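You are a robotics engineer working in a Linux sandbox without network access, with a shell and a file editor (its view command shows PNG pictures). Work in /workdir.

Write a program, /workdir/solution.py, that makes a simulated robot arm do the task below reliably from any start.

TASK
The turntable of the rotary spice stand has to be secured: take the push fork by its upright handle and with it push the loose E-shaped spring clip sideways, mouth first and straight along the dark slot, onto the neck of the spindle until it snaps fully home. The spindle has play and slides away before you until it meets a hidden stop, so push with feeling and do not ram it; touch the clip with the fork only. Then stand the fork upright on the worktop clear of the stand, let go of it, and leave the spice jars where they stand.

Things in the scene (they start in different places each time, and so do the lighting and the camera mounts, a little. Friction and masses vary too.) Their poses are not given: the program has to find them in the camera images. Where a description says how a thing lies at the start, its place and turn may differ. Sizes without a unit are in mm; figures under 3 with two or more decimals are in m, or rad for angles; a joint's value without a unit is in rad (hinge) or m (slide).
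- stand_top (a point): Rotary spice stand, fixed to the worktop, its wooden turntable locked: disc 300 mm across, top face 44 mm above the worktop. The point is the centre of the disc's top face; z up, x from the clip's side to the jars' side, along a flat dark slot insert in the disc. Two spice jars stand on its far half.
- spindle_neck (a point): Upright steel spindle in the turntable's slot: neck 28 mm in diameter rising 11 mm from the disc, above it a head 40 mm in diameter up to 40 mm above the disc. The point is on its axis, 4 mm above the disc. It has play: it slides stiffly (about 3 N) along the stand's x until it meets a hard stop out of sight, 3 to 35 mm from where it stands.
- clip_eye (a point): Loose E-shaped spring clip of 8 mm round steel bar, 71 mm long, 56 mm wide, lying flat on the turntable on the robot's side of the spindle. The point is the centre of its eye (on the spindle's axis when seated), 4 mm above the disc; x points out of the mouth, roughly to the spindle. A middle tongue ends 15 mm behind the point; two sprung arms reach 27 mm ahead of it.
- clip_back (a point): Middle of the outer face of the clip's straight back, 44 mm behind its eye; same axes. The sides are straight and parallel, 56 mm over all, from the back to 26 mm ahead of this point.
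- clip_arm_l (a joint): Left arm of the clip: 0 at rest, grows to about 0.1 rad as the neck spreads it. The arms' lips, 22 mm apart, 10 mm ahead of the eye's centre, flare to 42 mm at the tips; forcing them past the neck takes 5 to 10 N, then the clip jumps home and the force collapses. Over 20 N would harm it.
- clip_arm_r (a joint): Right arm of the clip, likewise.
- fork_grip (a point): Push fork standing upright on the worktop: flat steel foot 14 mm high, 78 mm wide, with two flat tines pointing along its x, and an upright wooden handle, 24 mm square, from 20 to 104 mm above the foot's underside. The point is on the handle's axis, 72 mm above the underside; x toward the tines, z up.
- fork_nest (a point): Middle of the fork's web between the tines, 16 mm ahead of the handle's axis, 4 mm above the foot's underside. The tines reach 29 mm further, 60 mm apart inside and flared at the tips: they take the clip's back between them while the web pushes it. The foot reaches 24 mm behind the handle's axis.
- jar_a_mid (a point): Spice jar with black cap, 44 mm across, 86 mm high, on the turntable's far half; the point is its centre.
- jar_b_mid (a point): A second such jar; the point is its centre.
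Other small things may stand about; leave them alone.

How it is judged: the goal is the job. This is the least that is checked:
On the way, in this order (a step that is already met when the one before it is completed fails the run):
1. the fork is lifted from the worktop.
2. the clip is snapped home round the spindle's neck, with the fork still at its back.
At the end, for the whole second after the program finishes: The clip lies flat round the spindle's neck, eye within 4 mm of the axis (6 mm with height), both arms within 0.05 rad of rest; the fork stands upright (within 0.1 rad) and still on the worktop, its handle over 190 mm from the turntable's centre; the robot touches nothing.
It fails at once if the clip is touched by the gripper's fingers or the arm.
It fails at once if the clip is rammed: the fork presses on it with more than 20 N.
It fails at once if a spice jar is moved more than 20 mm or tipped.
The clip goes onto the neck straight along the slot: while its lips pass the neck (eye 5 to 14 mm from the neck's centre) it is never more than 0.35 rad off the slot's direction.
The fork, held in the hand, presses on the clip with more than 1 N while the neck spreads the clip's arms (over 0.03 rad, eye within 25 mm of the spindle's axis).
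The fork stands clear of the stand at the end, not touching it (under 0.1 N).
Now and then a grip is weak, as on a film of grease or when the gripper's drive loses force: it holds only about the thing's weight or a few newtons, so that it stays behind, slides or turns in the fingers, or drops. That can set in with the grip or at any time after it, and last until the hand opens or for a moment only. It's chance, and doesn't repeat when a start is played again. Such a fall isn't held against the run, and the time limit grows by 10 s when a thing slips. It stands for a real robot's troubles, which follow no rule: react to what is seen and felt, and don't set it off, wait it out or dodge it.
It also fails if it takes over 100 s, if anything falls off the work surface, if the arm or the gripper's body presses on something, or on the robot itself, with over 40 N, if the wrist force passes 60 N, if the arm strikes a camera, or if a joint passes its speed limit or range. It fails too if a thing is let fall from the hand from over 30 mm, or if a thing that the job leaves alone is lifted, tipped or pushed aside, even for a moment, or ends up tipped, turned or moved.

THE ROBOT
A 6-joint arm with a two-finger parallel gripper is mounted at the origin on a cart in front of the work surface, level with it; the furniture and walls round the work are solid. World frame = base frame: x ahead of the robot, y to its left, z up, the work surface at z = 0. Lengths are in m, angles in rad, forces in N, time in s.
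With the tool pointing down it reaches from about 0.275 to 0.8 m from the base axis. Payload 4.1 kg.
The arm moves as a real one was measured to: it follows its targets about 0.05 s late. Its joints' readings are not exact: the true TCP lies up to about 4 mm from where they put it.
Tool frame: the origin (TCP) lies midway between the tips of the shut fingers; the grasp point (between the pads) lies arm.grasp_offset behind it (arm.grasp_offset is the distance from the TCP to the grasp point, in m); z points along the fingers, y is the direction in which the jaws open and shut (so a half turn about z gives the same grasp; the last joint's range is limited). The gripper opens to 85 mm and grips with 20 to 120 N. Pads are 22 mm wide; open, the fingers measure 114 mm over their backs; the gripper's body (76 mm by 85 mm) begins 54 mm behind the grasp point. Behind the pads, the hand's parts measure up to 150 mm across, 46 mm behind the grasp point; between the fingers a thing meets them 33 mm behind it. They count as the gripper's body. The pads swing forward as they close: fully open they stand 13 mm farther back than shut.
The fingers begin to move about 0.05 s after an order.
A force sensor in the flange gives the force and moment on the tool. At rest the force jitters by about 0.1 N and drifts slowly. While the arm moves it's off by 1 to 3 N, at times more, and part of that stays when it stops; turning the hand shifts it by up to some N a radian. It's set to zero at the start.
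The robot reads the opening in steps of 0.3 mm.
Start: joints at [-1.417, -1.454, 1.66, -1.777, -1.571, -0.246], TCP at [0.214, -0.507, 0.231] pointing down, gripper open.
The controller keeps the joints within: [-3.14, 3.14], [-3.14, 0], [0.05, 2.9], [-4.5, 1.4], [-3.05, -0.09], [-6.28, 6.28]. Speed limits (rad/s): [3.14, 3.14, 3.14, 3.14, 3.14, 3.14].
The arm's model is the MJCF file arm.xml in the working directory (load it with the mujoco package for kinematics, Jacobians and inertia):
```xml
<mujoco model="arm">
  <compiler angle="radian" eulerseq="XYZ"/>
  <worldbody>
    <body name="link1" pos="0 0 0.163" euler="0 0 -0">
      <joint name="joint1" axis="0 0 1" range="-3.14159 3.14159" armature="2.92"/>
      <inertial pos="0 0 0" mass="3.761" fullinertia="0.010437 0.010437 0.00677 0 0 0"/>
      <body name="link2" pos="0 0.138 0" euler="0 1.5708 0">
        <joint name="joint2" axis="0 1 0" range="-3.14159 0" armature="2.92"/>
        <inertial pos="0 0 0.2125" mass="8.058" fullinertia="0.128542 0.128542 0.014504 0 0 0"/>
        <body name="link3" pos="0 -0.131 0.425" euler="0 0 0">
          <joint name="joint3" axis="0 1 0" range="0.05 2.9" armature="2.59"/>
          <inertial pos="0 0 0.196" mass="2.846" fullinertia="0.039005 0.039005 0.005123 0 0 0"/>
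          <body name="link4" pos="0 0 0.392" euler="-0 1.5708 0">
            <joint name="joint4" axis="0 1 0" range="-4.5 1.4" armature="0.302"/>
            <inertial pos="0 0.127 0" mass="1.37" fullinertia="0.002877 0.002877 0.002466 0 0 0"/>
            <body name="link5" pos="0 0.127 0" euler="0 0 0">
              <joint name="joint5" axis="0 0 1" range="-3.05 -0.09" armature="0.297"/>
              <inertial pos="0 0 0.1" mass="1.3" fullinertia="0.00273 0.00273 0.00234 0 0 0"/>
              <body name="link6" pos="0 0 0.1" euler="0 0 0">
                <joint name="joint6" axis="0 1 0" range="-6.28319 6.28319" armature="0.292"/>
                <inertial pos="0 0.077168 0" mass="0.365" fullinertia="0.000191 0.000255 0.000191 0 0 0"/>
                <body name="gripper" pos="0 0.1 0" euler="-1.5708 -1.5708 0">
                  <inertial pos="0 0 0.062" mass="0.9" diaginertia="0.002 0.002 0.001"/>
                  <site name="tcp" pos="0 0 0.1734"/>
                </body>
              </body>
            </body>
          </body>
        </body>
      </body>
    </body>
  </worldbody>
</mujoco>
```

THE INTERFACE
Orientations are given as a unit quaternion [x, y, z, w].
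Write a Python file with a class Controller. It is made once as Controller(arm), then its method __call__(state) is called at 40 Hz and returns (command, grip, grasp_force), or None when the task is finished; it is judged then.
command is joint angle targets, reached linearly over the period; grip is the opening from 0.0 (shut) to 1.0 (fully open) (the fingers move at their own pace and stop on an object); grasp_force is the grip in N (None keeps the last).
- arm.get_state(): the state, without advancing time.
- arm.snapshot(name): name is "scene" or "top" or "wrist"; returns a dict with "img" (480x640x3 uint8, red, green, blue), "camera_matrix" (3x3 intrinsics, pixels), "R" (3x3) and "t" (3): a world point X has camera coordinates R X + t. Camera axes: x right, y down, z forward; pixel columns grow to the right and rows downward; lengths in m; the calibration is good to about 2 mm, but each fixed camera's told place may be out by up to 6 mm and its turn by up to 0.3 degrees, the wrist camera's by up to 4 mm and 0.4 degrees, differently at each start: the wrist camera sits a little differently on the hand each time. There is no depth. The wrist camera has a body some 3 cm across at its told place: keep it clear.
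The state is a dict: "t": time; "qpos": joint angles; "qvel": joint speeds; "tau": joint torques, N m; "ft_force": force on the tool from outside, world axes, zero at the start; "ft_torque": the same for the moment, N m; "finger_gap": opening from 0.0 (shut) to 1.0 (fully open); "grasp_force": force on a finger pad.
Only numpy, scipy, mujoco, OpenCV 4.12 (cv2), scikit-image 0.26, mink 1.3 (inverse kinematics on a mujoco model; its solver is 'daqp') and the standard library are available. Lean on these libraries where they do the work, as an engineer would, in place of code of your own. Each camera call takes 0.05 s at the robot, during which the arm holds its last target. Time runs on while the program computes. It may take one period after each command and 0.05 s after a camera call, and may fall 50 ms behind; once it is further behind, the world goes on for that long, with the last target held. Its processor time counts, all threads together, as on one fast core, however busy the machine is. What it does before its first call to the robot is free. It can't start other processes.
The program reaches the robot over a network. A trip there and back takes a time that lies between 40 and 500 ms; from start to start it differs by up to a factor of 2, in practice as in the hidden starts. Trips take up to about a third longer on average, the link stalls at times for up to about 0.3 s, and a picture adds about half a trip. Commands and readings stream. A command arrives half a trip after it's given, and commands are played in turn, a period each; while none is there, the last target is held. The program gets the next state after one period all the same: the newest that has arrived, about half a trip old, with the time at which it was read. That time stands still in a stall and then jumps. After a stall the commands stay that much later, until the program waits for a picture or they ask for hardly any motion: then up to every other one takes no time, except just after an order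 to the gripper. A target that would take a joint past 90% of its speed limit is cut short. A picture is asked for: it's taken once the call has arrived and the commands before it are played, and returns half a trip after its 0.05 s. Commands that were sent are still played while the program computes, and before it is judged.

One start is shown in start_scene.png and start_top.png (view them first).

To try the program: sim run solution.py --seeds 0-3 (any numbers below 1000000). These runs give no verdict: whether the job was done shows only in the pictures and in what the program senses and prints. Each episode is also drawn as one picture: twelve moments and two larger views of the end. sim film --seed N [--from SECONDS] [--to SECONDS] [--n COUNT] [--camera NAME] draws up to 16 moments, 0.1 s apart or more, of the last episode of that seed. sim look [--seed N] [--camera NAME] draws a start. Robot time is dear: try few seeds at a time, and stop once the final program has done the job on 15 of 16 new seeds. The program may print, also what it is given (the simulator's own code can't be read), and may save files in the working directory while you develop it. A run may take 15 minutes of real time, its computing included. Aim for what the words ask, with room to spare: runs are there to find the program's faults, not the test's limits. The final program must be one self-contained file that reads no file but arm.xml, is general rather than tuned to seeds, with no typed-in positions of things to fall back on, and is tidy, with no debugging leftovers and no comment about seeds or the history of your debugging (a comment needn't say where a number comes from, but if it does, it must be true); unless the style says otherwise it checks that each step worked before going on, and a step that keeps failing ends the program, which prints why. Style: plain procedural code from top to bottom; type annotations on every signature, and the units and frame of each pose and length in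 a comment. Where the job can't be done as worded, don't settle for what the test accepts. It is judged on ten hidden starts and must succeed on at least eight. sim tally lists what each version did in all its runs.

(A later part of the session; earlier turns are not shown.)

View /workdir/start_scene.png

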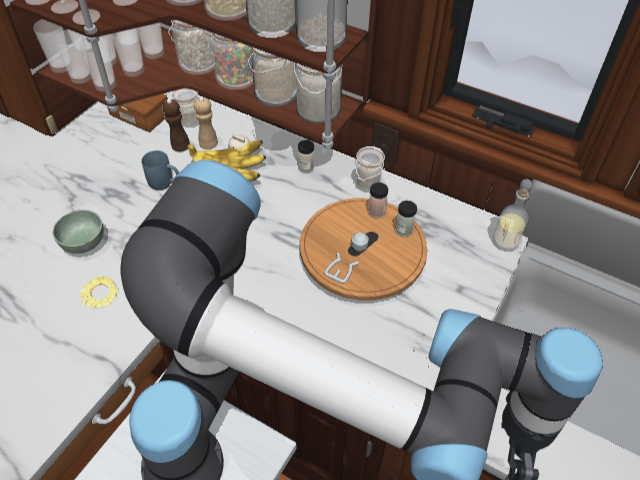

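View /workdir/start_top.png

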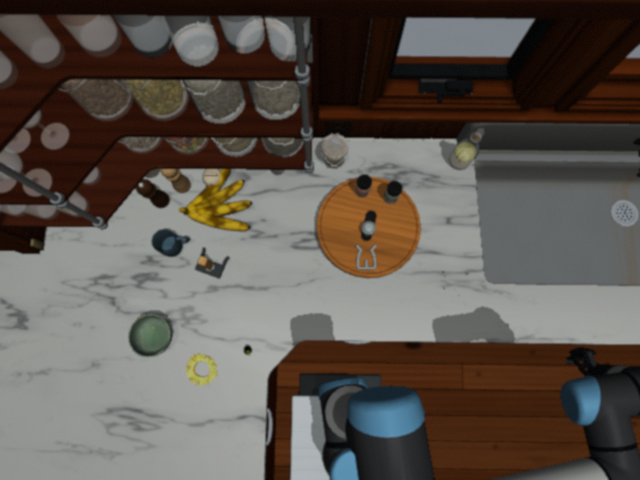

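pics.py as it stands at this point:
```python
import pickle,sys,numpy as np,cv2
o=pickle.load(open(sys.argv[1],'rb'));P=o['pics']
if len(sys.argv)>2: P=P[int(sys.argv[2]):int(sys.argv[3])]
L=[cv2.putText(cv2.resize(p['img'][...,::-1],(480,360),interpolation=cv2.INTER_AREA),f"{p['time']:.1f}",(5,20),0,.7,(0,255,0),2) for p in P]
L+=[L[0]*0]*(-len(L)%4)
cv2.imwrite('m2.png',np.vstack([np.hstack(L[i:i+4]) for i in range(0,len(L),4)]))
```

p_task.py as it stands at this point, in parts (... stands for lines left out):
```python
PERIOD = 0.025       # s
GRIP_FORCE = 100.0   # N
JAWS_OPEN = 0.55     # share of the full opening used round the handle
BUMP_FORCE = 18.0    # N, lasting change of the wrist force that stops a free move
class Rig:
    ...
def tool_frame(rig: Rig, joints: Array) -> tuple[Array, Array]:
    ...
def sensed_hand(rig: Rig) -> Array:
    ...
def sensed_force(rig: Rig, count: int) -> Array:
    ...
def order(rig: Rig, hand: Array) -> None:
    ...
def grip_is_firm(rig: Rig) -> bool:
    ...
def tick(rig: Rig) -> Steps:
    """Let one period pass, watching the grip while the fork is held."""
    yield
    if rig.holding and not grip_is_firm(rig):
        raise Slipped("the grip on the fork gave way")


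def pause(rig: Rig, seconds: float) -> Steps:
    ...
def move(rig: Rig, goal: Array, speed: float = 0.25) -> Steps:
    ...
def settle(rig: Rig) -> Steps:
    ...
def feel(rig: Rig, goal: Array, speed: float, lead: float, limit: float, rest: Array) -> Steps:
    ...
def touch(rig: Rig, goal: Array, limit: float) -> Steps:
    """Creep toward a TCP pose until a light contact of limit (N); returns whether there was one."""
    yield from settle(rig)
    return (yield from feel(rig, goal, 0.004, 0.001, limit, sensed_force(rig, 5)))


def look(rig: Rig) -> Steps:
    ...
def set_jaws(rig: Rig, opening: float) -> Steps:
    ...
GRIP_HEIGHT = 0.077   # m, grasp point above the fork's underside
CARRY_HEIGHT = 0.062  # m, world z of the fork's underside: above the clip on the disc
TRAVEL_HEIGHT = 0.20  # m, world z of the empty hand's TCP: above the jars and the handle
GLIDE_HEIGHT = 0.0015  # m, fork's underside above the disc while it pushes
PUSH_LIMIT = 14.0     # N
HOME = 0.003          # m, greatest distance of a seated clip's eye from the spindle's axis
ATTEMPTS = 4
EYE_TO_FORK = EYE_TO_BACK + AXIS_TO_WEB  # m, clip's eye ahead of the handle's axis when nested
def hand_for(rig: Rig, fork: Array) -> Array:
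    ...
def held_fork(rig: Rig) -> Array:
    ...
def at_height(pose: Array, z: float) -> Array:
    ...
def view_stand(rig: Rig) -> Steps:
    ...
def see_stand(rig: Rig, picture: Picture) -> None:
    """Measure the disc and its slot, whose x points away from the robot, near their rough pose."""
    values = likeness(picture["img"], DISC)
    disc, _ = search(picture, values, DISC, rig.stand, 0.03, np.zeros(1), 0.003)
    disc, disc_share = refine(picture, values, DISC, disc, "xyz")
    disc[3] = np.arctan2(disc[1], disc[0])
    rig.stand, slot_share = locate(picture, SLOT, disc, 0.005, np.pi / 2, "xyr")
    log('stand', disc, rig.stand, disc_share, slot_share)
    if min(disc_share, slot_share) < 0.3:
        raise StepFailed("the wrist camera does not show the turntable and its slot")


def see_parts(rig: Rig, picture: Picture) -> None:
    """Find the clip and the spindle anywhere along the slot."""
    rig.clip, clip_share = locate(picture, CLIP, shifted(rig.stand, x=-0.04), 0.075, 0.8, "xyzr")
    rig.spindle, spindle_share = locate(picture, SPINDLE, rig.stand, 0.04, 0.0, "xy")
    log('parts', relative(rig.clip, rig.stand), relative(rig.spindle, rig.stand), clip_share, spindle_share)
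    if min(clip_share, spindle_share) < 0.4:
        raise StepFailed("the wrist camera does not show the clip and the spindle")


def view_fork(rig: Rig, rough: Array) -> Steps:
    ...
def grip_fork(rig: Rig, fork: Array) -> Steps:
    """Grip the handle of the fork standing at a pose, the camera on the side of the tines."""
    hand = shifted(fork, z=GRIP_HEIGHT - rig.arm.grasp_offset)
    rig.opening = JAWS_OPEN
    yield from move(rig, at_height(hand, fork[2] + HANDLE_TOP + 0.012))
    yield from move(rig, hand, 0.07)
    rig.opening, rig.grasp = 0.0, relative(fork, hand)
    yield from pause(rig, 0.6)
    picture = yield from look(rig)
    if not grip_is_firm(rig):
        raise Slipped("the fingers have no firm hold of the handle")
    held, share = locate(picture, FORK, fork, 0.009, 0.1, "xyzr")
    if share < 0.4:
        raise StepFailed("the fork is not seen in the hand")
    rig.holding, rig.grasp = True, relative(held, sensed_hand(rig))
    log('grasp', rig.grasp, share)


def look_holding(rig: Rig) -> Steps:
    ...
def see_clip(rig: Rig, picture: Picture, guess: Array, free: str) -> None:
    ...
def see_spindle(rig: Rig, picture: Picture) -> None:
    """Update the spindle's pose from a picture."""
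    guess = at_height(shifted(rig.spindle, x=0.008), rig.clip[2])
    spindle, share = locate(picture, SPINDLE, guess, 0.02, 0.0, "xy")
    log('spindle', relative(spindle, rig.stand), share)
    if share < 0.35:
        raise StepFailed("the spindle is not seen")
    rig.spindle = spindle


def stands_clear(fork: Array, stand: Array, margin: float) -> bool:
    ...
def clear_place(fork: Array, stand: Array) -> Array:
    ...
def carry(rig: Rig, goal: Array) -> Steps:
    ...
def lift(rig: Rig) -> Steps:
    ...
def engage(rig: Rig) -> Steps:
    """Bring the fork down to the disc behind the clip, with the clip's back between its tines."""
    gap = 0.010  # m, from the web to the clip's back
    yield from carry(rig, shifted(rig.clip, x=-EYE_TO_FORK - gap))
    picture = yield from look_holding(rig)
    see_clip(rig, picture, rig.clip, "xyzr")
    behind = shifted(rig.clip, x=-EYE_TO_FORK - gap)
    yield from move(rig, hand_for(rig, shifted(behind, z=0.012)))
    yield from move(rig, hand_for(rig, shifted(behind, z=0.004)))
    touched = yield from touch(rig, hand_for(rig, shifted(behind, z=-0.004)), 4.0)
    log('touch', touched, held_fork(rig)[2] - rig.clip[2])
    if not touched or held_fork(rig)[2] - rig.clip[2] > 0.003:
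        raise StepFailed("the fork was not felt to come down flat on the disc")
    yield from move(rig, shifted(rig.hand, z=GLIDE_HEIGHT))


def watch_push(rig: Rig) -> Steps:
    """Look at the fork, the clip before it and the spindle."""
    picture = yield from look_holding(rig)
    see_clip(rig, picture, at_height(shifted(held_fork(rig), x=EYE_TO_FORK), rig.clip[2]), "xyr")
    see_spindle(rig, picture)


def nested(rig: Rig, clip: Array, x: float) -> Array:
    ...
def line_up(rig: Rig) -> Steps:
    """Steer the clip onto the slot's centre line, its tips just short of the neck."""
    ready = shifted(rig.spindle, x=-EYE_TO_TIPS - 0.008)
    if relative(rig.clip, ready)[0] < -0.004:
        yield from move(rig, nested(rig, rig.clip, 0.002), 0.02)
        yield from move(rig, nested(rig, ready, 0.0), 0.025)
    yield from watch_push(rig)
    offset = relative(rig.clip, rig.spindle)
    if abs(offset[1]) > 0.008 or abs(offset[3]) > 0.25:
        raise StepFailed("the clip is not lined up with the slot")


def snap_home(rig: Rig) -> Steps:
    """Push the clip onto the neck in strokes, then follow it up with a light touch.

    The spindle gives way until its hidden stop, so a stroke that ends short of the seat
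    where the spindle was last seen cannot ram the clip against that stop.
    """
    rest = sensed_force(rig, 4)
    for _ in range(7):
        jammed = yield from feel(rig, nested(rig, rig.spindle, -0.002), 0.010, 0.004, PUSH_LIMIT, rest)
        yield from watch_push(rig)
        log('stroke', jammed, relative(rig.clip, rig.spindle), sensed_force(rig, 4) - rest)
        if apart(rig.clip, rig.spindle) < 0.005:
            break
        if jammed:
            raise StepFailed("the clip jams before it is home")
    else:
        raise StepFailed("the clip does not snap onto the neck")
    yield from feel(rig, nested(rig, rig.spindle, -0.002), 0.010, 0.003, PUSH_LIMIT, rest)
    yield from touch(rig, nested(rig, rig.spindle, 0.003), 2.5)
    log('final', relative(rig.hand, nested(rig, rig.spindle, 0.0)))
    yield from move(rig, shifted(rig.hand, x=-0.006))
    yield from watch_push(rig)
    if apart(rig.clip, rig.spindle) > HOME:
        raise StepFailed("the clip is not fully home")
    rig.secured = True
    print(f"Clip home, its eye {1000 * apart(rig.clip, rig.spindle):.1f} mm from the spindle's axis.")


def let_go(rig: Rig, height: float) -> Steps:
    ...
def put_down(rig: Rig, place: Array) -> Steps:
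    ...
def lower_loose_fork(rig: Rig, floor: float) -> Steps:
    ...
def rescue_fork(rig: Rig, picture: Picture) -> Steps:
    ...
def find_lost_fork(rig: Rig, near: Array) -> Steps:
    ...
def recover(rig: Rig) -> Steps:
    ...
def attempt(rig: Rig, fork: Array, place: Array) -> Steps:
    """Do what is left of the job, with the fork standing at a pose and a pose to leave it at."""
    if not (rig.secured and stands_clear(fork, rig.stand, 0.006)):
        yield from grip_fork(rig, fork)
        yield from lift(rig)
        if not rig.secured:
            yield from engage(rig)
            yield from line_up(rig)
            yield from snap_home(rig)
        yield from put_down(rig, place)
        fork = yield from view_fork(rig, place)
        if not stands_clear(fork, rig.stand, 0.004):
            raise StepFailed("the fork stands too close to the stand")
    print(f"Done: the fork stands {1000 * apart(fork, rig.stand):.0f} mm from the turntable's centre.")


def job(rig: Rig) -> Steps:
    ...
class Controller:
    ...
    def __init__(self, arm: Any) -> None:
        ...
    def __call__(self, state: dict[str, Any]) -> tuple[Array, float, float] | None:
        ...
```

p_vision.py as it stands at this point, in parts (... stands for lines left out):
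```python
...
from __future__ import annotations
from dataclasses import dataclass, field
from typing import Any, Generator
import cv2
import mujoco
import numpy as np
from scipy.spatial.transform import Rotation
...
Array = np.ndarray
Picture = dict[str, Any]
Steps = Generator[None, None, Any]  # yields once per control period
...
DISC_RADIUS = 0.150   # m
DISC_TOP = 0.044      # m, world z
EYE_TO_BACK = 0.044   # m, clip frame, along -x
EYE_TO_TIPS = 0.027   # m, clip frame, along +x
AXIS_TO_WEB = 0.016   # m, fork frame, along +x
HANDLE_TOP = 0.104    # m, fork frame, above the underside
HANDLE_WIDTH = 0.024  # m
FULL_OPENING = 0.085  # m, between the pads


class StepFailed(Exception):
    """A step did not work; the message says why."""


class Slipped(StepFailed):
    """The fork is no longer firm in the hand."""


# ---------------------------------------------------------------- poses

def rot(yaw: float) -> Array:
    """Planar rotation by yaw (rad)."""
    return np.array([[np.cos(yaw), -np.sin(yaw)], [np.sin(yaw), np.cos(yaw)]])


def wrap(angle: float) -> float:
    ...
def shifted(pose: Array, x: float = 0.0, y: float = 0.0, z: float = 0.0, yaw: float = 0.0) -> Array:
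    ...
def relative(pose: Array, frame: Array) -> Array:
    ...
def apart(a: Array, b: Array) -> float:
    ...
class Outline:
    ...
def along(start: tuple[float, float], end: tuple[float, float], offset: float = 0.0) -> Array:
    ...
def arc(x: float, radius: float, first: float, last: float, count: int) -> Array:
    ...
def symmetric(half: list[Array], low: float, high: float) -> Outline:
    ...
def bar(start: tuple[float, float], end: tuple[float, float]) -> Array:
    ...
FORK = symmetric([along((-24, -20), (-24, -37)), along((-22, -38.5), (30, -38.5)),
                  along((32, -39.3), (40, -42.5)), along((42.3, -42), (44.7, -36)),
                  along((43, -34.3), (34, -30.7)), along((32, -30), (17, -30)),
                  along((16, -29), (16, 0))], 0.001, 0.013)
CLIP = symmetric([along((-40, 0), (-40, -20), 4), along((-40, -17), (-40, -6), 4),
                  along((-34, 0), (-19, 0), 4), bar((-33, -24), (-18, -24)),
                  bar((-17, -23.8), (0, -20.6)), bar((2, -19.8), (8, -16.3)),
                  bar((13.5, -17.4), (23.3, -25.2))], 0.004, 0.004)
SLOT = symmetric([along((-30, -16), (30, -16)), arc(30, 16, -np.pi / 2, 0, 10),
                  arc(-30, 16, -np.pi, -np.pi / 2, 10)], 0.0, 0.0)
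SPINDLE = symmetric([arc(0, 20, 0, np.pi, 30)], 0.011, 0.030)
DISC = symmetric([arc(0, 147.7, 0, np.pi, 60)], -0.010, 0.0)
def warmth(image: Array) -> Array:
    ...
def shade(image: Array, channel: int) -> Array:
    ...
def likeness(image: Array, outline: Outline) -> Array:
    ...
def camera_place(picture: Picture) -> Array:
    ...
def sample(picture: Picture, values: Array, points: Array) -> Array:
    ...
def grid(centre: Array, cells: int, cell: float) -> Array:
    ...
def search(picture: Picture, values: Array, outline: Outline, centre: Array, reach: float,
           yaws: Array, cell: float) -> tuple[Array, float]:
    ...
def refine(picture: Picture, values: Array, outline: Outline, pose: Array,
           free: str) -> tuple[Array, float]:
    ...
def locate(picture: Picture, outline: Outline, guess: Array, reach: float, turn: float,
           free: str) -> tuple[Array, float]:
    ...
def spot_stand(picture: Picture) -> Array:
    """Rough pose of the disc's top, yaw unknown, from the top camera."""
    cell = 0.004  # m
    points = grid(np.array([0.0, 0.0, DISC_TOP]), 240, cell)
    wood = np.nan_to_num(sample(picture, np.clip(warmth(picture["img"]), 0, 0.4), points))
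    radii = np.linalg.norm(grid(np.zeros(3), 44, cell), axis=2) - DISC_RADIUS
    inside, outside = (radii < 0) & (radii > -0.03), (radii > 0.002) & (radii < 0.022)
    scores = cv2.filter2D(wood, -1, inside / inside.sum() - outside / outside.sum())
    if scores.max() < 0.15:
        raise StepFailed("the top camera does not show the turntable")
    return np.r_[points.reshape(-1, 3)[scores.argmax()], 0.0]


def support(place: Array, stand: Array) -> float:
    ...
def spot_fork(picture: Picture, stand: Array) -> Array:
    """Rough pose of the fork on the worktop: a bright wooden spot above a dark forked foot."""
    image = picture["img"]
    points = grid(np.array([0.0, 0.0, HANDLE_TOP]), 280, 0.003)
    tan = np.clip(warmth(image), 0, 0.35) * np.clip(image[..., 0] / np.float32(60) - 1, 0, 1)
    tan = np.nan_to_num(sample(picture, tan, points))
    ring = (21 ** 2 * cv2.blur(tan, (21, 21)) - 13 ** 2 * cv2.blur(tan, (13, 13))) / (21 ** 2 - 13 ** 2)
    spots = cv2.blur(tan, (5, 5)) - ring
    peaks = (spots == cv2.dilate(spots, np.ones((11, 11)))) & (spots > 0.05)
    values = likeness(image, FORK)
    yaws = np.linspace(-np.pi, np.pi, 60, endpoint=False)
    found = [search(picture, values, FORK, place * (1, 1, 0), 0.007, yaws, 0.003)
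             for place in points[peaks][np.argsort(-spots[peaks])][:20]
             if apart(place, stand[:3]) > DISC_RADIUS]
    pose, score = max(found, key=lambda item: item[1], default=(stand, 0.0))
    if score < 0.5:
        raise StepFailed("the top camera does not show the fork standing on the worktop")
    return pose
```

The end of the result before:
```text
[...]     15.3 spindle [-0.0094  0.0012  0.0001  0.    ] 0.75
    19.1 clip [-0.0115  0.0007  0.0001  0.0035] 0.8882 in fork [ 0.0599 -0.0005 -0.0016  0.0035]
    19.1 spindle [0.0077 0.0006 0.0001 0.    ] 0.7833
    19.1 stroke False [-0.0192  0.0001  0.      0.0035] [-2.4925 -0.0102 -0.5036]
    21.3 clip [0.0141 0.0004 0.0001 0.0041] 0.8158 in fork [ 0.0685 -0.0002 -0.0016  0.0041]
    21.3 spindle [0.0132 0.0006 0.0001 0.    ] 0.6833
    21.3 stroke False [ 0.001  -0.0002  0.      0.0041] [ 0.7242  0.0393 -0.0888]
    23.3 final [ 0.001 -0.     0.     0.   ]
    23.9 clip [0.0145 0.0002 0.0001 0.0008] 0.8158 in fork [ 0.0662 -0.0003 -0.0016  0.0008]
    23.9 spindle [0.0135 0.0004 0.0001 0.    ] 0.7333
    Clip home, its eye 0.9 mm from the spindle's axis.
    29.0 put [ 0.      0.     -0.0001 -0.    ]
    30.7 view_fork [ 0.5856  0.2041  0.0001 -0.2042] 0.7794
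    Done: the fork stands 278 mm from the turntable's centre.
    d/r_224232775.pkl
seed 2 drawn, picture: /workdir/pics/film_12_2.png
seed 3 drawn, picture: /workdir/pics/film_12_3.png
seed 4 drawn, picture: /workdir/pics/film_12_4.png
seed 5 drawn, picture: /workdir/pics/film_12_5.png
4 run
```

```bash
cd /workdir; python pics.py d/r_224230615.pkl 0 8
cat > p_inj.py <<'E'

_D = Controller
class Controller(_D):
    """dev only: fakes a weak pad reading, or lets the fingers go slack, at chosen places"""
    def __init__(s, arm):
        super().__init__(arm); s.todo = list(PLAN); s.n = 0; s.kind = None
    def __call__(s, st):
        rig = s.rig
        if s.todo and rig.holding and s.n == 0:
            f = held_fork(rig); r = apart(f, rig.stand); z = f[2] - rig.stand[2]
            where, kind = s.todo[0]
            if dict(carry=r < .27 and z > .01, hover=r < .17 and z < .011, edge=r < .185, push=r < .085 and not rig.secured,
                    back=rig.secured and .11 < r, back2=rig.secured and r > .24)[where]:
                s.todo.pop(0); s.kind = kind; s.n = 12; print('INJECT', where, kind, st['t'], r)
        if s.n and s.kind == 'fake': st = dict(st, grasp_force=5.)
        out = super().__call__(st)
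        if s.n:
            s.n -= 1
            if s.kind == 'slack' and out: out = (out[0], .32, out[2])
        return out
E
mk(){ (cat p_vision.py p_task.py p_dev.py; echo "PLAN=$1"; cat p_inj.py) > inj.py; }
mk "[('hover','fake'),('push','slack'),('back2','slack')]"; sim run inj.py --seeds 6 | grep -v ' hold '
mk "[('carry','slack'),('hover','slack'),('back','slack')]"; sim run inj.py --seeds 7 | grep -v ' hold '
```

View /workdir/m2.png

View /workdir/pics/film_12_5.png

```text
seed 6: ran (59.78 s, 0.29 s of it while the program computed)
  peaks (forces smoothed over 0.04 s; joint_speed as a share of its limit): {'wrist_N': 15.97, 'joint_speed': 0.56}
  printed:
    2.5 stand [ 0.5418 -0.1105  0.0471 -0.2012] [ 0.5422 -0.1108  0.0471 -0.121 ] 0.6333 0.51
    2.5 parts [-0.0808 -0.0049  0.0003 -0.2188] [0.0093 0.0006 0.     0.    ] 1.0 0.95
    4.9 view_fork [ 0.5226  0.2066  0.0038 -0.3806] 0.7794
    7.2 grasp [-0.0003 -0.0019 -0.0589 -0.0014] 0.7647
    10.3 clip [-0.0811 -0.0042 -0.0001 -0.2187] 1.0 in fork [ 0.0695  0.0006 -0.0182  0.0002]
    INJECT hover fake 10.4833 0.14985950174243345
    At 10.5 s the grip on the fork gave way.
    11.1 rescue [ 0.3951 -0.0818  0.0568 -0.3387] 0.7794 [-0.      0.      0.0001  0.001 ] 0.15
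    17.4 lost [(array([ 0.4104, -0.0906,  0.    , -0.0582]), 0.0), (array([ 0.413 , -0.0856,  0.044 , -0.3254]), 0.7205882352941176)]
    18.6 parts [-0.0724 -0.0056  0.0004 -0.215 ] [0.0092 0.0005 0.     0.    ] 0.9868 1.0
    20.0 view_fork [ 0.413  -0.0854  0.0474 -0.3404] 0.7721
    22.3 grasp [-0.0005 -0.0022 -0.0587  0.0001] 0.7721
    23.9 clip [-0.0722 -0.0053 -0.     -0.2229] 1.0 in fork [ 0.0702  0.0003 -0.0179 -0.008 ]
    25.8 touch True 0.0003
    28.8 clip [-0.0252 -0.0003 -0.      0.0011] 1.0 in fork [ 0.0605 -0.0008 -0.0018  0.0011]
    28.8 spindle [ 0.0091  0.001  -0.      0.    ] 0.8
    INJECT push slack 28.8667 0.08476203604754678
    At 29.1 s the grip on the fork gave way.
    29.6 rescue [ 0.4581 -0.1     0.0472 -0.1208] 0.7426 [-0.0024  0.0001 -0.0019  0.0002] 0.0848
    32.3 lost [(array([ 0.4567, -0.1055,  0.    ,  0.1774]), 0.0), (array([ 0.4585, -0.1004,  0.044 , -0.1067]), 0.7132352941176471)]
    33.3 parts [-0.0234 -0.0005 -0.0001  0.0013] [0.0092 0.0005 0.     0.    ] 1.0 1.0
    34.2 view_fork [ 0.4587 -0.1002  0.0474 -0.1197] 0.75
    36.4 grasp [-0.0005 -0.0022 -0.0586 -0.0007] 0.7868
    38.0 clip [-0.0234 -0.0003  0.0001  0.0014] 1.0 in fork [ 0.07    0.0002 -0.0179  0.0001]
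    40.0 touch True 0.0003
    40.7 clip [-0.0234 -0.0002  0.0001  0.0015] 1.0 in fork [ 0.07    0.0001 -0.0018  0.0001]
    40.7 spindle [0.0097 0.001  0.0001 0.    ] 0.5833
    45.6 clip [0.0072 0.0011 0.0001 0.0244] 0.7763 in fork [ 0.0594  0.0001 -0.0018  0.0244]
    45.6 spindle [0.024  0.0004 0.0001 0.    ] 0.7833
    45.6 stroke False [-0.0169  0.0007  0.      0.0244] [-5.4411  0.3032  0.0763]
    47.5 clip [0.0247 0.0002 0.0001 0.0048] 0.8092 in fork [ 0.0627 -0.0002 -0.0018  0.0048]
    47.5 spindle [0.0238 0.0005 0.0001 0.    ] 0.65
    47.5 stroke False [ 0.0009 -0.0003  0.      0.0048] [ 0.2812 -0.2002 -0.2974]
    49.1 final [ 0.0008 -0.      0.      0.    ]
    49.8 clip [0.0249 0.0001 0.0001 0.0034] 0.8158 in fork [ 0.0663 -0.0003 -0.0018  0.0034]
    49.8 spindle [0.0239 0.0005 0.0001 0.    ] 0.65
    Clip home, its eye 1.0 mm from the spindle's axis.
    INJECT back2 slack 51.1667 0.24567312380159112
    At 51.4 s the grip on the fork gave way.
    54.1 lost [(array([ 0.5114,  0.2369,  0.    , -0.7889]), 0.6029411764705882), (array([ 0.5211,  0.2281,  0.044 , -0.9423]), 0.0)]
    55.8 parts [0.0249 0.0005 0.0003 0.0032] [0.0237 0.0008 0.     0.    ] 0.8816 0.4667
    58.3 view_fork [ 0.5123  0.2367  0.0038 -0.7951] 0.7794
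    Done: the fork stands 349 mm from the turntable's centre.
    d/r_224332617.pkl
seed 6 drawn, picture: /workdir/pics/film_13_6.png
1 run
seed 7: ran (27.87 s, 0.24 s of it while the program computed)
  peaks (forces smoothed over 0.04 s; joint_speed as a share of its limit): {'wrist_N': 7.43, 'joint_speed': 0.37}
  printed:
    2.3 stand [ 0.572  -0.134   0.0452 -0.2301] [ 0.5717 -0.1336  0.0452 -0.5062] 0.6167 0.72
    2.3 parts [-0.088   0.0089  0.0006 -0.0171] [0.0097 0.0003 0.     0.    ] 0.9605 0.9667
    5.2 view_fork [ 0.4896  0.3379  0.0019 -0.1661] 0.7794
    7.4 grasp [-0.0003  0.0002 -0.0587  0.0002] 0.7794
    INJECT carry slack 9.45 0.26669606400210627
    At 9.6 s the grip on the fork gave way.
    12.3 lost [(array([ 0.4528,  0.0502,  0.    , -0.4046]), 0.7794117647058824), (array([ 0.456 ,  0.0516,  0.044 , -0.3792]), 0.0)]
    13.8 parts [-0.0881  0.0088  0.0006 -0.0169] [0.0096 0.0001 0.     0.    ] 1.0 1.0
    15.8 view_fork [ 0.4521  0.0504  0.0017 -0.4071] 0.7721
    18.0 grasp [-0.0003  0.0001 -0.0588  0.0013] 0.7647
    20.1 clip [-0.0875  0.0104  0.0002 -0.017 ] 1.0 in fork [ 0.0705  0.0016 -0.0178 -0.0001]
    INJECT hover slack 20.3583 0.1579435164404762
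    At 20.5 s the grip on the fork gave way.
    20.9 rescue [ 0.4053 -0.0457  0.0065 -0.6511] 0.3088 [-0.0303 -0.016  -0.0429 -0.1278] 0.1882
    26.5 lost [(array([ 0.3881, -0.0193,  0.    , -0.6025]), 0.14705882352941177), (array([ 0.3965, -0.0249,  0.044 , -0.7453]), 0.0)]
    Stopped: the fork is not standing anywhere near where it left the hand
    d/r_224376380.pkl
seed 7 drawn, picture: /workdir/pics/film_14_7.png
1 run
```

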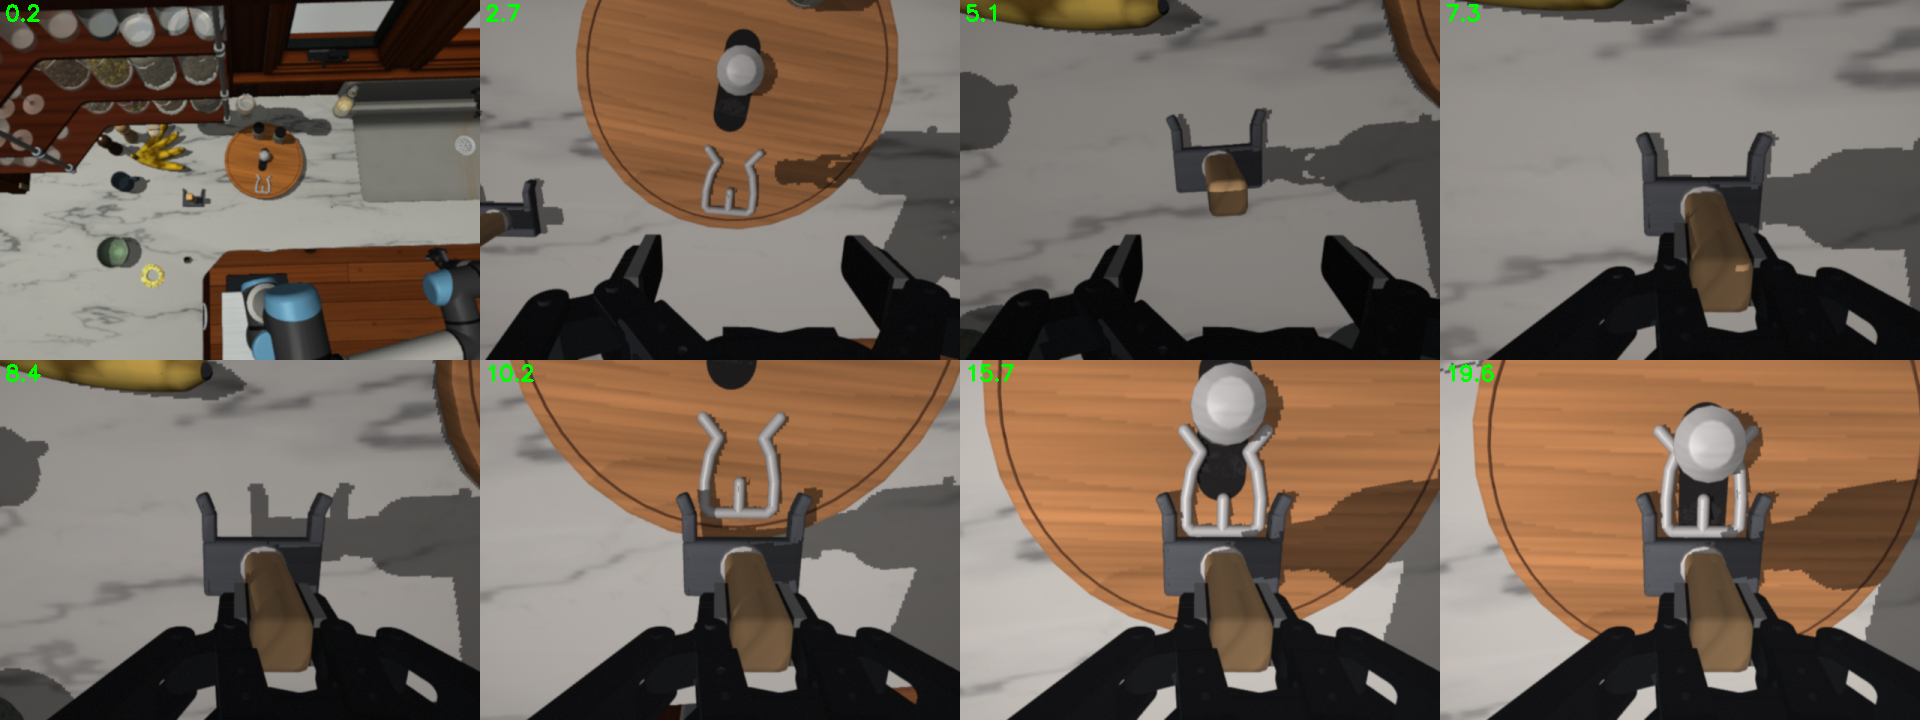

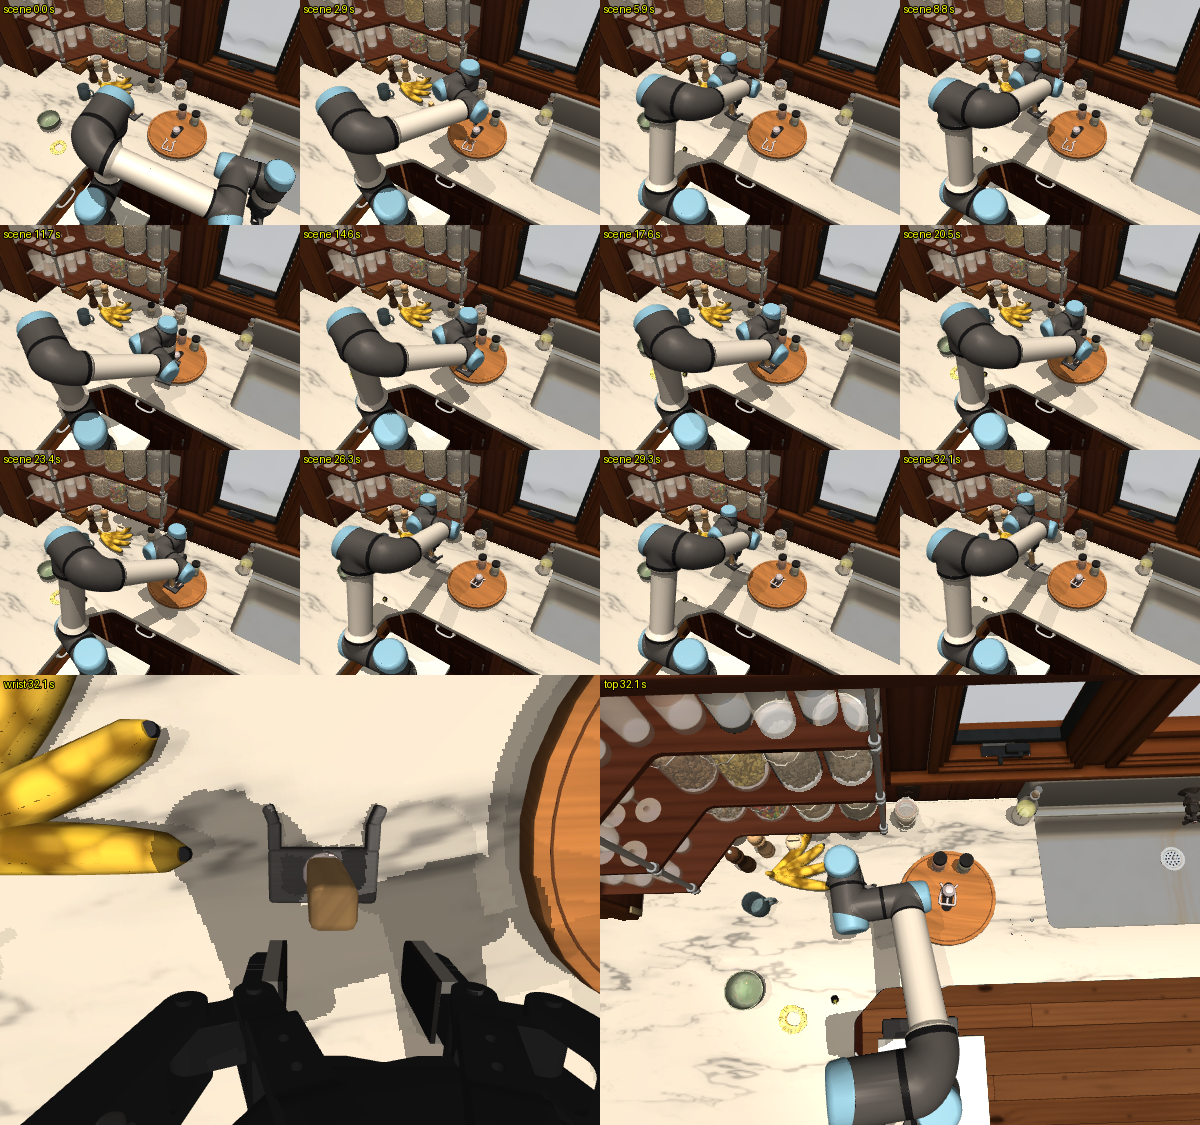

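```bash
cd /workdir; python pics.py d/r_224376380.pkl 9 17; sim film --seed 7 --from 20.2 --to 27 --n 12 --camera wrist
```

View /workdir/m2.png

```text
picture: /workdir/pics/part_0_7.png
```

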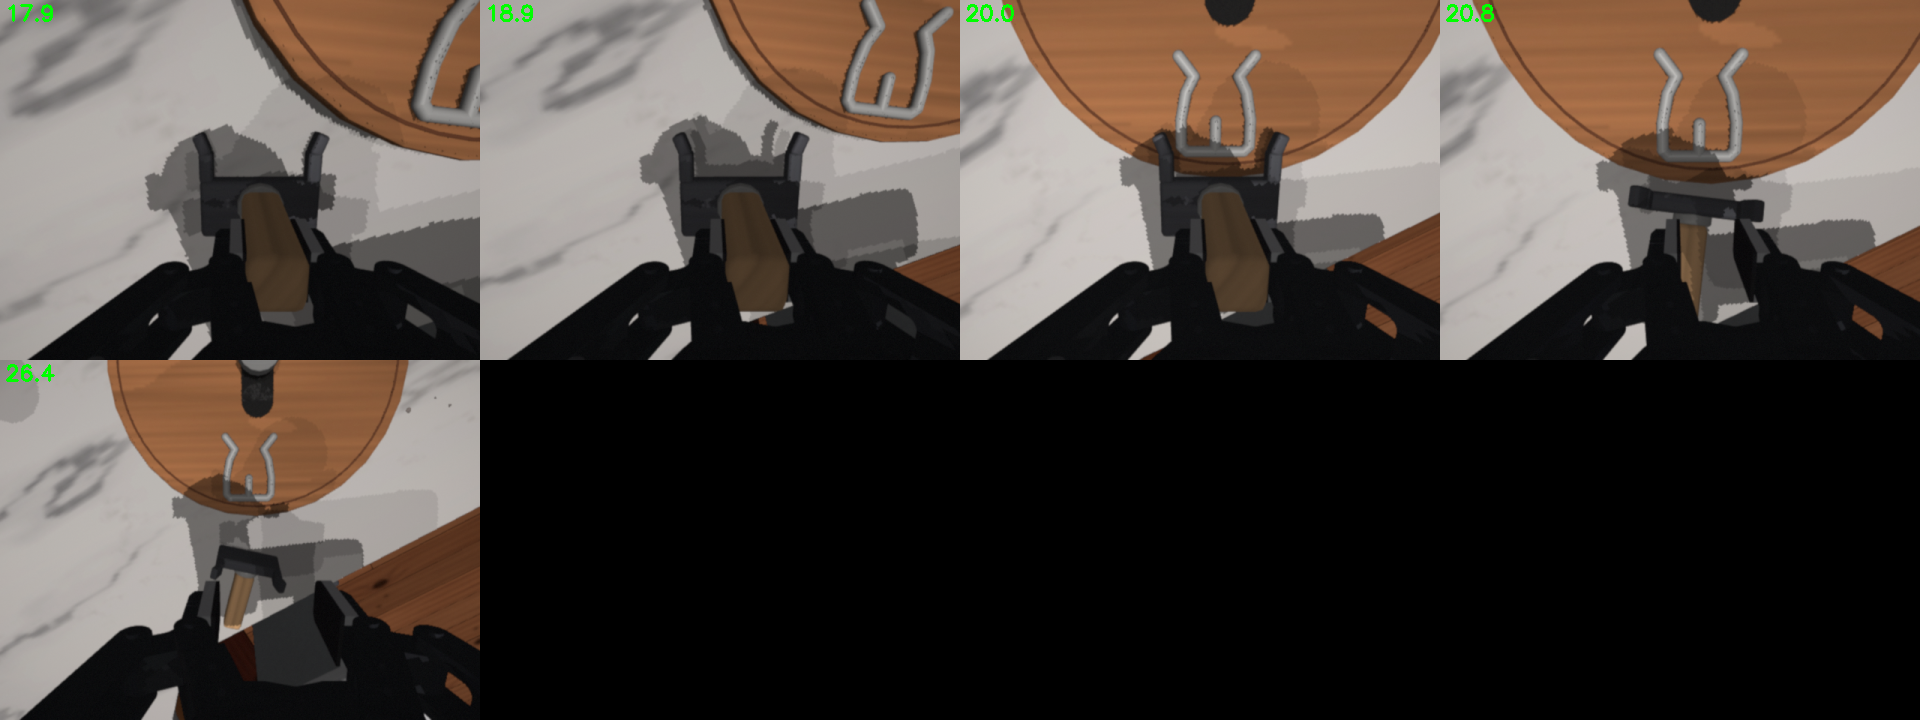

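```bash
cd /workdir; python - <<'E'
s=open('p_task.py').read()
def sub(a,b):
    global s
    assert s.count(a)==1,a
    s=s.replace(a,b)
a=s.index("    yield from move(rig, hand_for(rig, shifted(behind, z=0.004)))");b=s.index('def watch_push')
s=s[:a]+'''    yield from move(rig, hand_for(rig, shifted(behind, z=GLIDE_HEIGHT + 0.0005)))


def check_height(rig: Rig) -> Steps:
    """Feel for the disc below the fork, and hold the fork just above it."""
    touched = yield from touch(rig, hand_for(rig, at_height(held_fork(rig), rig.clip[2] - 0.004)), 4.0)
    log('touch', touched, held_fork(rig)[2] - rig.clip[2])
    if not touched:
        raise Slipped("the fork was not felt to touch the disc")
    yield from move(rig, shifted(rig.hand, z=GLIDE_HEIGHT))


'''+s[b:]
sub("rig.clip, 0.002), 0.02)","rig.clip, 0.002), 0.03)")
sub('''        raise StepFailed("the clip is not lined up with the slot")
''','''        raise StepFailed("the clip is not lined up with the slot")
''')
sub('''            yield from line_up(rig)
''','''            yield from line_up(rig)
            yield from check_height(rig)
''')
sub('''    rest = sensed_force(rig, 4)
    for _ in range(7):''','''    yield from settle(rig)
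    rest = sensed_force(rig, 5)
    for _ in range(7):''')
sub("min(clip_share, spindle_share) < 0.4","clip_share < 0.4 or spindle_share < 0.3")
sub("min(disc_share, slot_share) < 0.3","min(disc_share, slot_share) < 0.25")
sub('''    if share < 0.35:
        raise StepFailed("the spindle''','''    if share < 0.3:
        raise StepFailed("the spindle''')
s=s.replace('raise Slipped(','raise StepFailed(')
open('p_task.py','w').write(s)
s=open('p_vision.py').read()
sub('''class Slipped(StepFailed):
    """The fork is no longer firm in the hand."""


''','')
open('p_vision.py','w').write(s)
E
cat p_vision.py p_task.py p_dev.py > dev.py; sim run dev.py --seeds 8-11
```

```text
seed 8: ran (43.2 s, 0.19 s of it while the program computed)
  peaks (forces smoothed over 0.04 s; joint_speed as a share of its limit): {'wrist_N': 10.61, 'joint_speed': 0.49}
  printed:
    2.6 stand [ 0.5508 -0.0927  0.0453 -0.1668] [ 0.5512 -0.0925  0.0453  0.0181] 0.6333 0.54
    2.6 parts [-0.0835 -0.0039  0.0008 -0.0054] [0.0002 0.0006 0.     0.    ] 1.0 1.0
    5.2 view_fork [ 0.408   0.2964  0.0018 -0.4418] 0.7721
    At 7.4 s the fingers have no firm hold of the handle.
    7.8 rescue [ 0.4077  0.2969  0.0015 -0.4479] 0.7794 [-0.0004  0.0003 -0.0003 -0.006 ] 0.4149
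    11.5 lost [(array([ 0.4083,  0.2963,  0.    , -0.4525]), 0.7794117647058824), (array([ 0.4145,  0.3005,  0.044 , -0.4509]), 0.0)]
    13.4 parts [-0.0835 -0.0039  0.0009 -0.0055] [0.0002 0.0006 0.     0.    ] 1.0 1.0
    16.0 view_fork [ 0.4082  0.2966  0.0016 -0.4499] 0.7721
    18.2 grasp [-0.0005  0.0004 -0.0586 -0.0026] 0.7794
    19.2 hold [ 0.     -0.     -0.     -0.0021] 0.7868
    21.8 hold [-0.0001 -0.0001 -0.0003 -0.0002] 0.7574
    21.8 clip [-0.0839 -0.0031  0.0002 -0.0045] 1.0 in fork [ 0.0696  0.0008 -0.0179  0.001 ]
    24.9 hold [ 0.0001 -0.0001  0.      0.0013] 0.7868
    24.9 clip [-0.034   0.0007  0.0002  0.003 ] 1.0 in fork [ 0.0608  0.0002 -0.002   0.003 ]
    24.9 spindle [-0.0003  0.0015  0.0002  0.    ] 0.7833
    25.8 touch True 0.0003
    30.0 hold [-0.0002 -0.     -0.     -0.0009] 0.7868
    30.0 clip [-0.0022  0.0011  0.0002  0.0037] 0.8882 in fork [ 0.0601 -0.0004 -0.0018  0.0037]
    30.0 spindle [0.0169 0.0013 0.0002 0.    ] 0.7667
    30.0 stroke False [-0.0191 -0.0002  0.      0.0037] [-2.8674 -0.5759 -0.052 ]
    32.2 hold [ 0.0019 -0.     -0.0002  0.0027] 0.7206
    32.2 clip [0.0231 0.0008 0.0002 0.003 ] 0.8224 in fork [ 0.0682 -0.0004 -0.0018  0.003 ]
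    32.2 spindle [0.0221 0.0014 0.0002 0.    ] 0.65
    32.2 stroke False [ 0.001  -0.0005  0.      0.003 ] [ 0.1251 -0.229  -0.2303]
    34.0 final [ 0.001 -0.     0.     0.   ]
    34.6 hold [-0.0001 -0.      0.     -0.0005] 0.6691
    34.6 clip [0.0233 0.0008 0.0002 0.003 ] 0.8224 in fork [ 0.0662 -0.0006 -0.0018  0.003 ]
    34.6 spindle [0.0224 0.0013 0.0002 0.    ] 0.6667
    Clip home, its eye 1.0 mm from the spindle's axis.
    37.4 hold [-0.     -0.0001 -0.0001 -0.0026] 0.7941
    40.1 put [ 0.      0.     -0.0002  0.    ]
    41.8 view_fork [ 0.4085  0.2959  0.0016 -0.4358] 0.7721
    Done: the fork stands 414 mm from the turntable's centre.
    d/r_224483400.pkl
seed 9: ran (29.97 s, 0.14 s of it while the program computed)
  peaks (forces smoothed over 0.04 s; joint_speed as a share of its limit): {'wrist_N': 13.02, 'joint_speed': 0.36}
  printed:
    2.5 stand [ 0.6719 -0.1108  0.0462 -0.1635] [ 0.6714 -0.1105  0.0462  0.3126] 0.6333 0.72
    2.5 parts [-0.078   0.0115  0.0001 -0.0345] [0.0156 0.0006 0.     0.    ] 1.0 0.8
    4.9 view_fork [0.5498 0.23   0.0026 0.0327] 0.7794
    7.1 grasp [-0.001  -0.0026 -0.0591 -0.0054] 0.7574
    8.1 hold [ 0.0001  0.      0.0001 -0.001 ] 0.7647
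    10.4 hold [0.0003 0.0001 0.0001 0.0001] 0.7647
    10.4 clip [-0.0776  0.0128 -0.0001 -0.0346] 1.0 in fork [ 0.0704  0.0013 -0.0177 -0.0002]
    14.0 hold [ 0.0002  0.0001 -0.      0.0008] 0.7647
    14.0 clip [-0.019   0.0014 -0.0001  0.0046] 0.9934 in fork [ 0.0604  0.0009 -0.002   0.0046]
    14.0 spindle [ 0.0157  0.0013 -0.0001  0.    ] 0.7167
    14.8 touch True 0.0005
    19.0 hold [-0.      0.0001 -0.0001  0.001 ] 0.6471
    19.0 clip [ 0.0226  0.0006 -0.0001  0.005 ] 0.8158 in fork [ 0.0689 -0.0008 -0.002   0.005 ]
    19.0 spindle [ 0.0216  0.0007 -0.0001  0.    ] 0.7167
    19.0 stroke False [ 0.001  -0.0001  0.      0.005 ] [-0.2223 -0.0491  0.0585]
    20.9 final [ 0.001 -0.     0.     0.   ]
    21.6 hold [-0.0001  0.     -0.      0.002 ] 0.6544
    21.6 clip [ 0.0226  0.0005 -0.0001  0.0037] 0.8158 in fork [ 0.066  -0.0002 -0.002   0.0037]
    21.6 spindle [ 0.0217  0.0007 -0.0001  0.    ] 0.6833
    Clip home, its eye 1.0 mm from the spindle's axis.
    24.1 hold [ 0.      0.     -0.0001 -0.0001] 0.7574
    26.9 put [ 0.      0.     -0.0003  0.    ]
    28.6 view_fork [0.5507 0.2298 0.0029 0.0316] 0.7794
    Done: the fork stands 361 mm from the turntable's centre.
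    d/r_224463697.pkl
seed 10: ran (32.7 s, 0.16 s of it while the program computed)
  peaks (forces smoothed over 0.04 s; joint_speed as a share of its limit): {'wrist_N': 11.64, 'joint_speed': 0.38}
  printed:
    2.5 stand [ 0.6083 -0.0679  0.0426 -0.1111] [ 0.6074 -0.068   0.0426 -0.309 ] 0.6333 0.54
    2.5 parts [-0.0793  0.0105  0.0001  0.2667] [-0.0112  0.0006  0.      0.    ] 1.0 1.0
    5.3 view_fork [ 0.3843  0.2902 -0.0008  0.4664] 0.7721
    7.5 grasp [-0.0006  0.0017 -0.059   0.0003] 0.7868
    8.6 hold [-0.      0.      0.0001  0.0002] 0.7794
    10.6 hold [-0.0001  0.0001 -0.0005 -0.001 ] 0.75
    10.6 clip [-0.0795  0.011   0.      0.2661] 1.0 in fork [ 0.0699  0.0006 -0.018  -0.0006]
    13.2 hold [-0.      0.0001 -0.0002 -0.001 ] 0.7941
    13.2 clip [-0.0457  0.0026  0.     -0.0003] 0.9079 in fork [ 0.0605  0.002  -0.002  -0.0003]
    13.2 spindle [-0.0111  0.0012  0.      0.    ] 0.95
    14.0 touch True 0.0005
    18.2 hold [-0.0004  0.0001 -0.0003 -0.0016] 0.7794
    18.2 clip [-0.0133  0.0009  0.     -0.0023] 0.8289 in fork [ 0.0598 -0.0003 -0.002  -0.0023]
    18.2 spindle [0.0059 0.0006 0.     0.    ] 0.8167
    18.2 stroke False [-0.0192  0.0002  0.     -0.0023] [-3.2438 -0.0887 -0.1684]
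    20.4 hold [-0.0006  0.0001 -0.0004 -0.0018] 0.7647
    20.4 clip [0.0031 0.0011 0.     0.026 ] 0.7039 in fork [ 0.0591  0.0004 -0.002   0.026 ]
    20.4 spindle [0.0198 0.0002 0.     0.    ] 0.8333
    20.4 stroke False [-0.0167  0.0008  0.      0.026 ] [-5.6164  1.3799 -0.2276]
    22.2 hold [ 0.002   0.0001 -0.0005  0.0023] 0.7868
    22.2 clip [0.0204 0.0001 0.     0.0014] 0.8092 in fork [ 0.0627 -0.0002 -0.002   0.0014]
    22.2 spindle [ 0.0195 -0.0002  0.      0.    ] 0.7333
    22.2 stroke False [0.0009 0.0003 0.     0.0014] [ 0.0396 -0.404  -0.0378]
    23.4 final [0.0009 0.     0.     0.    ]
    24.0 hold [ 0.0018  0.0001 -0.0005  0.004 ] 0.6838
    24.0 clip [0.0206 0.0001 0.     0.0008] 0.8158 in fork [ 0.0661  0.0003 -0.002   0.0008]
    24.0 spindle [ 0.0196 -0.0002  0.      0.    ] 0.7167
    Clip home, its eye 1.0 mm from the spindle's axis.
    26.8 hold [-0.0001  0.0001 -0.      0.0008] 0.7868
    29.6 put [ 0.      0.     -0.0002  0.    ]
    31.3 view_fork [ 0.3846  0.2908 -0.0011  0.4678] 0.7794
    Done: the fork stands 422 mm from the turntable's centre.
    d/r_224468274.pkl
seed 11: ran (30.34 s, 0.13 s of it while the program computed)
  peaks (forces smoothed over 0.04 s; joint_speed as a share of its limit): {'wrist_N': 7.57, 'joint_speed': 0.36}
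  printed:
    2.1 stand [ 0.5506 -0.1754  0.0435 -0.3084] [ 0.5508 -0.1751  0.0435 -0.4432] 0.6167 0.57
    2.1 parts [-0.0877 -0.0108  0.0005  0.0815] [0.0087 0.0007 0.     0.    ] 1.0 0.9167
    4.9 view_fork [ 0.5285  0.2467  0.0005 -0.2815] 0.7721
    7.1 grasp [-0.0005 -0.0023 -0.0592 -0.0049] 0.7721
    8.1 hold [-0.0001 -0.     -0.      0.0024] 0.7721
    10.5 hold [ 0.      0.     -0.      0.0007] 0.7721
    10.5 clip [-0.0882 -0.0094 -0.      0.0822] 1.0 in fork [ 0.0696  0.0014 -0.0181  0.0007]
    14.2 hold [ 0.0001  0.     -0.0001  0.0007] 0.7721
    14.2 clip [-0.0258  0.0005 -0.      0.0038] 0.9276 in fork [ 0.0605 -0.0002 -0.002   0.0038]
    14.2 spindle [ 0.0081  0.0021 -0.      0.    ] 0.85
    15.1 touch True 0.0005
    19.5 hold [ 0.     -0.     -0.      0.0009] 0.6765
    19.5 clip [ 0.0142  0.0014 -0.      0.0002] 0.8158 in fork [ 0.0681 -0.0007 -0.002   0.0002]
    19.5 spindle [ 0.0133  0.0018 -0.      0.    ] 0.6833
    19.5 stroke False [ 0.0009 -0.0004  0.      0.0002] [ 0.3042  0.0161 -0.127 ]
    21.3 final [ 0.001 -0.     0.     0.   ]
    21.9 hold [-0.      0.      0.      0.0008] 0.6765
    21.9 clip [ 0.0145  0.0015 -0.      0.005 ] 0.8158 in fork [ 0.0662 -0.0003 -0.002   0.005 ]
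    21.9 spindle [ 0.0136  0.0017 -0.      0.    ] 0.6833
    Clip home, its eye 0.9 mm from the spindle's axis.
    24.6 hold [-0.0001  0.     -0.0001  0.0028] 0.7721
    27.3 put [ 0.      0.     -0.0004  0.    ]
    29.0 view_fork [ 0.5289  0.2461  0.0004 -0.2817] 0.7794
    Done: the fork stands 422 mm from the turntable's centre.
    d/r_224463325.pkl
seed 8 drawn, picture: /workdir/pics/film_18_8.png
seed 9 drawn, picture: /workdir/pics/film_18_9.png
seed 10 drawn, picture: /workdir/pics/film_18_10.png
seed 11 drawn, picture: /workdir/pics/film_18_11.png
4 run
```

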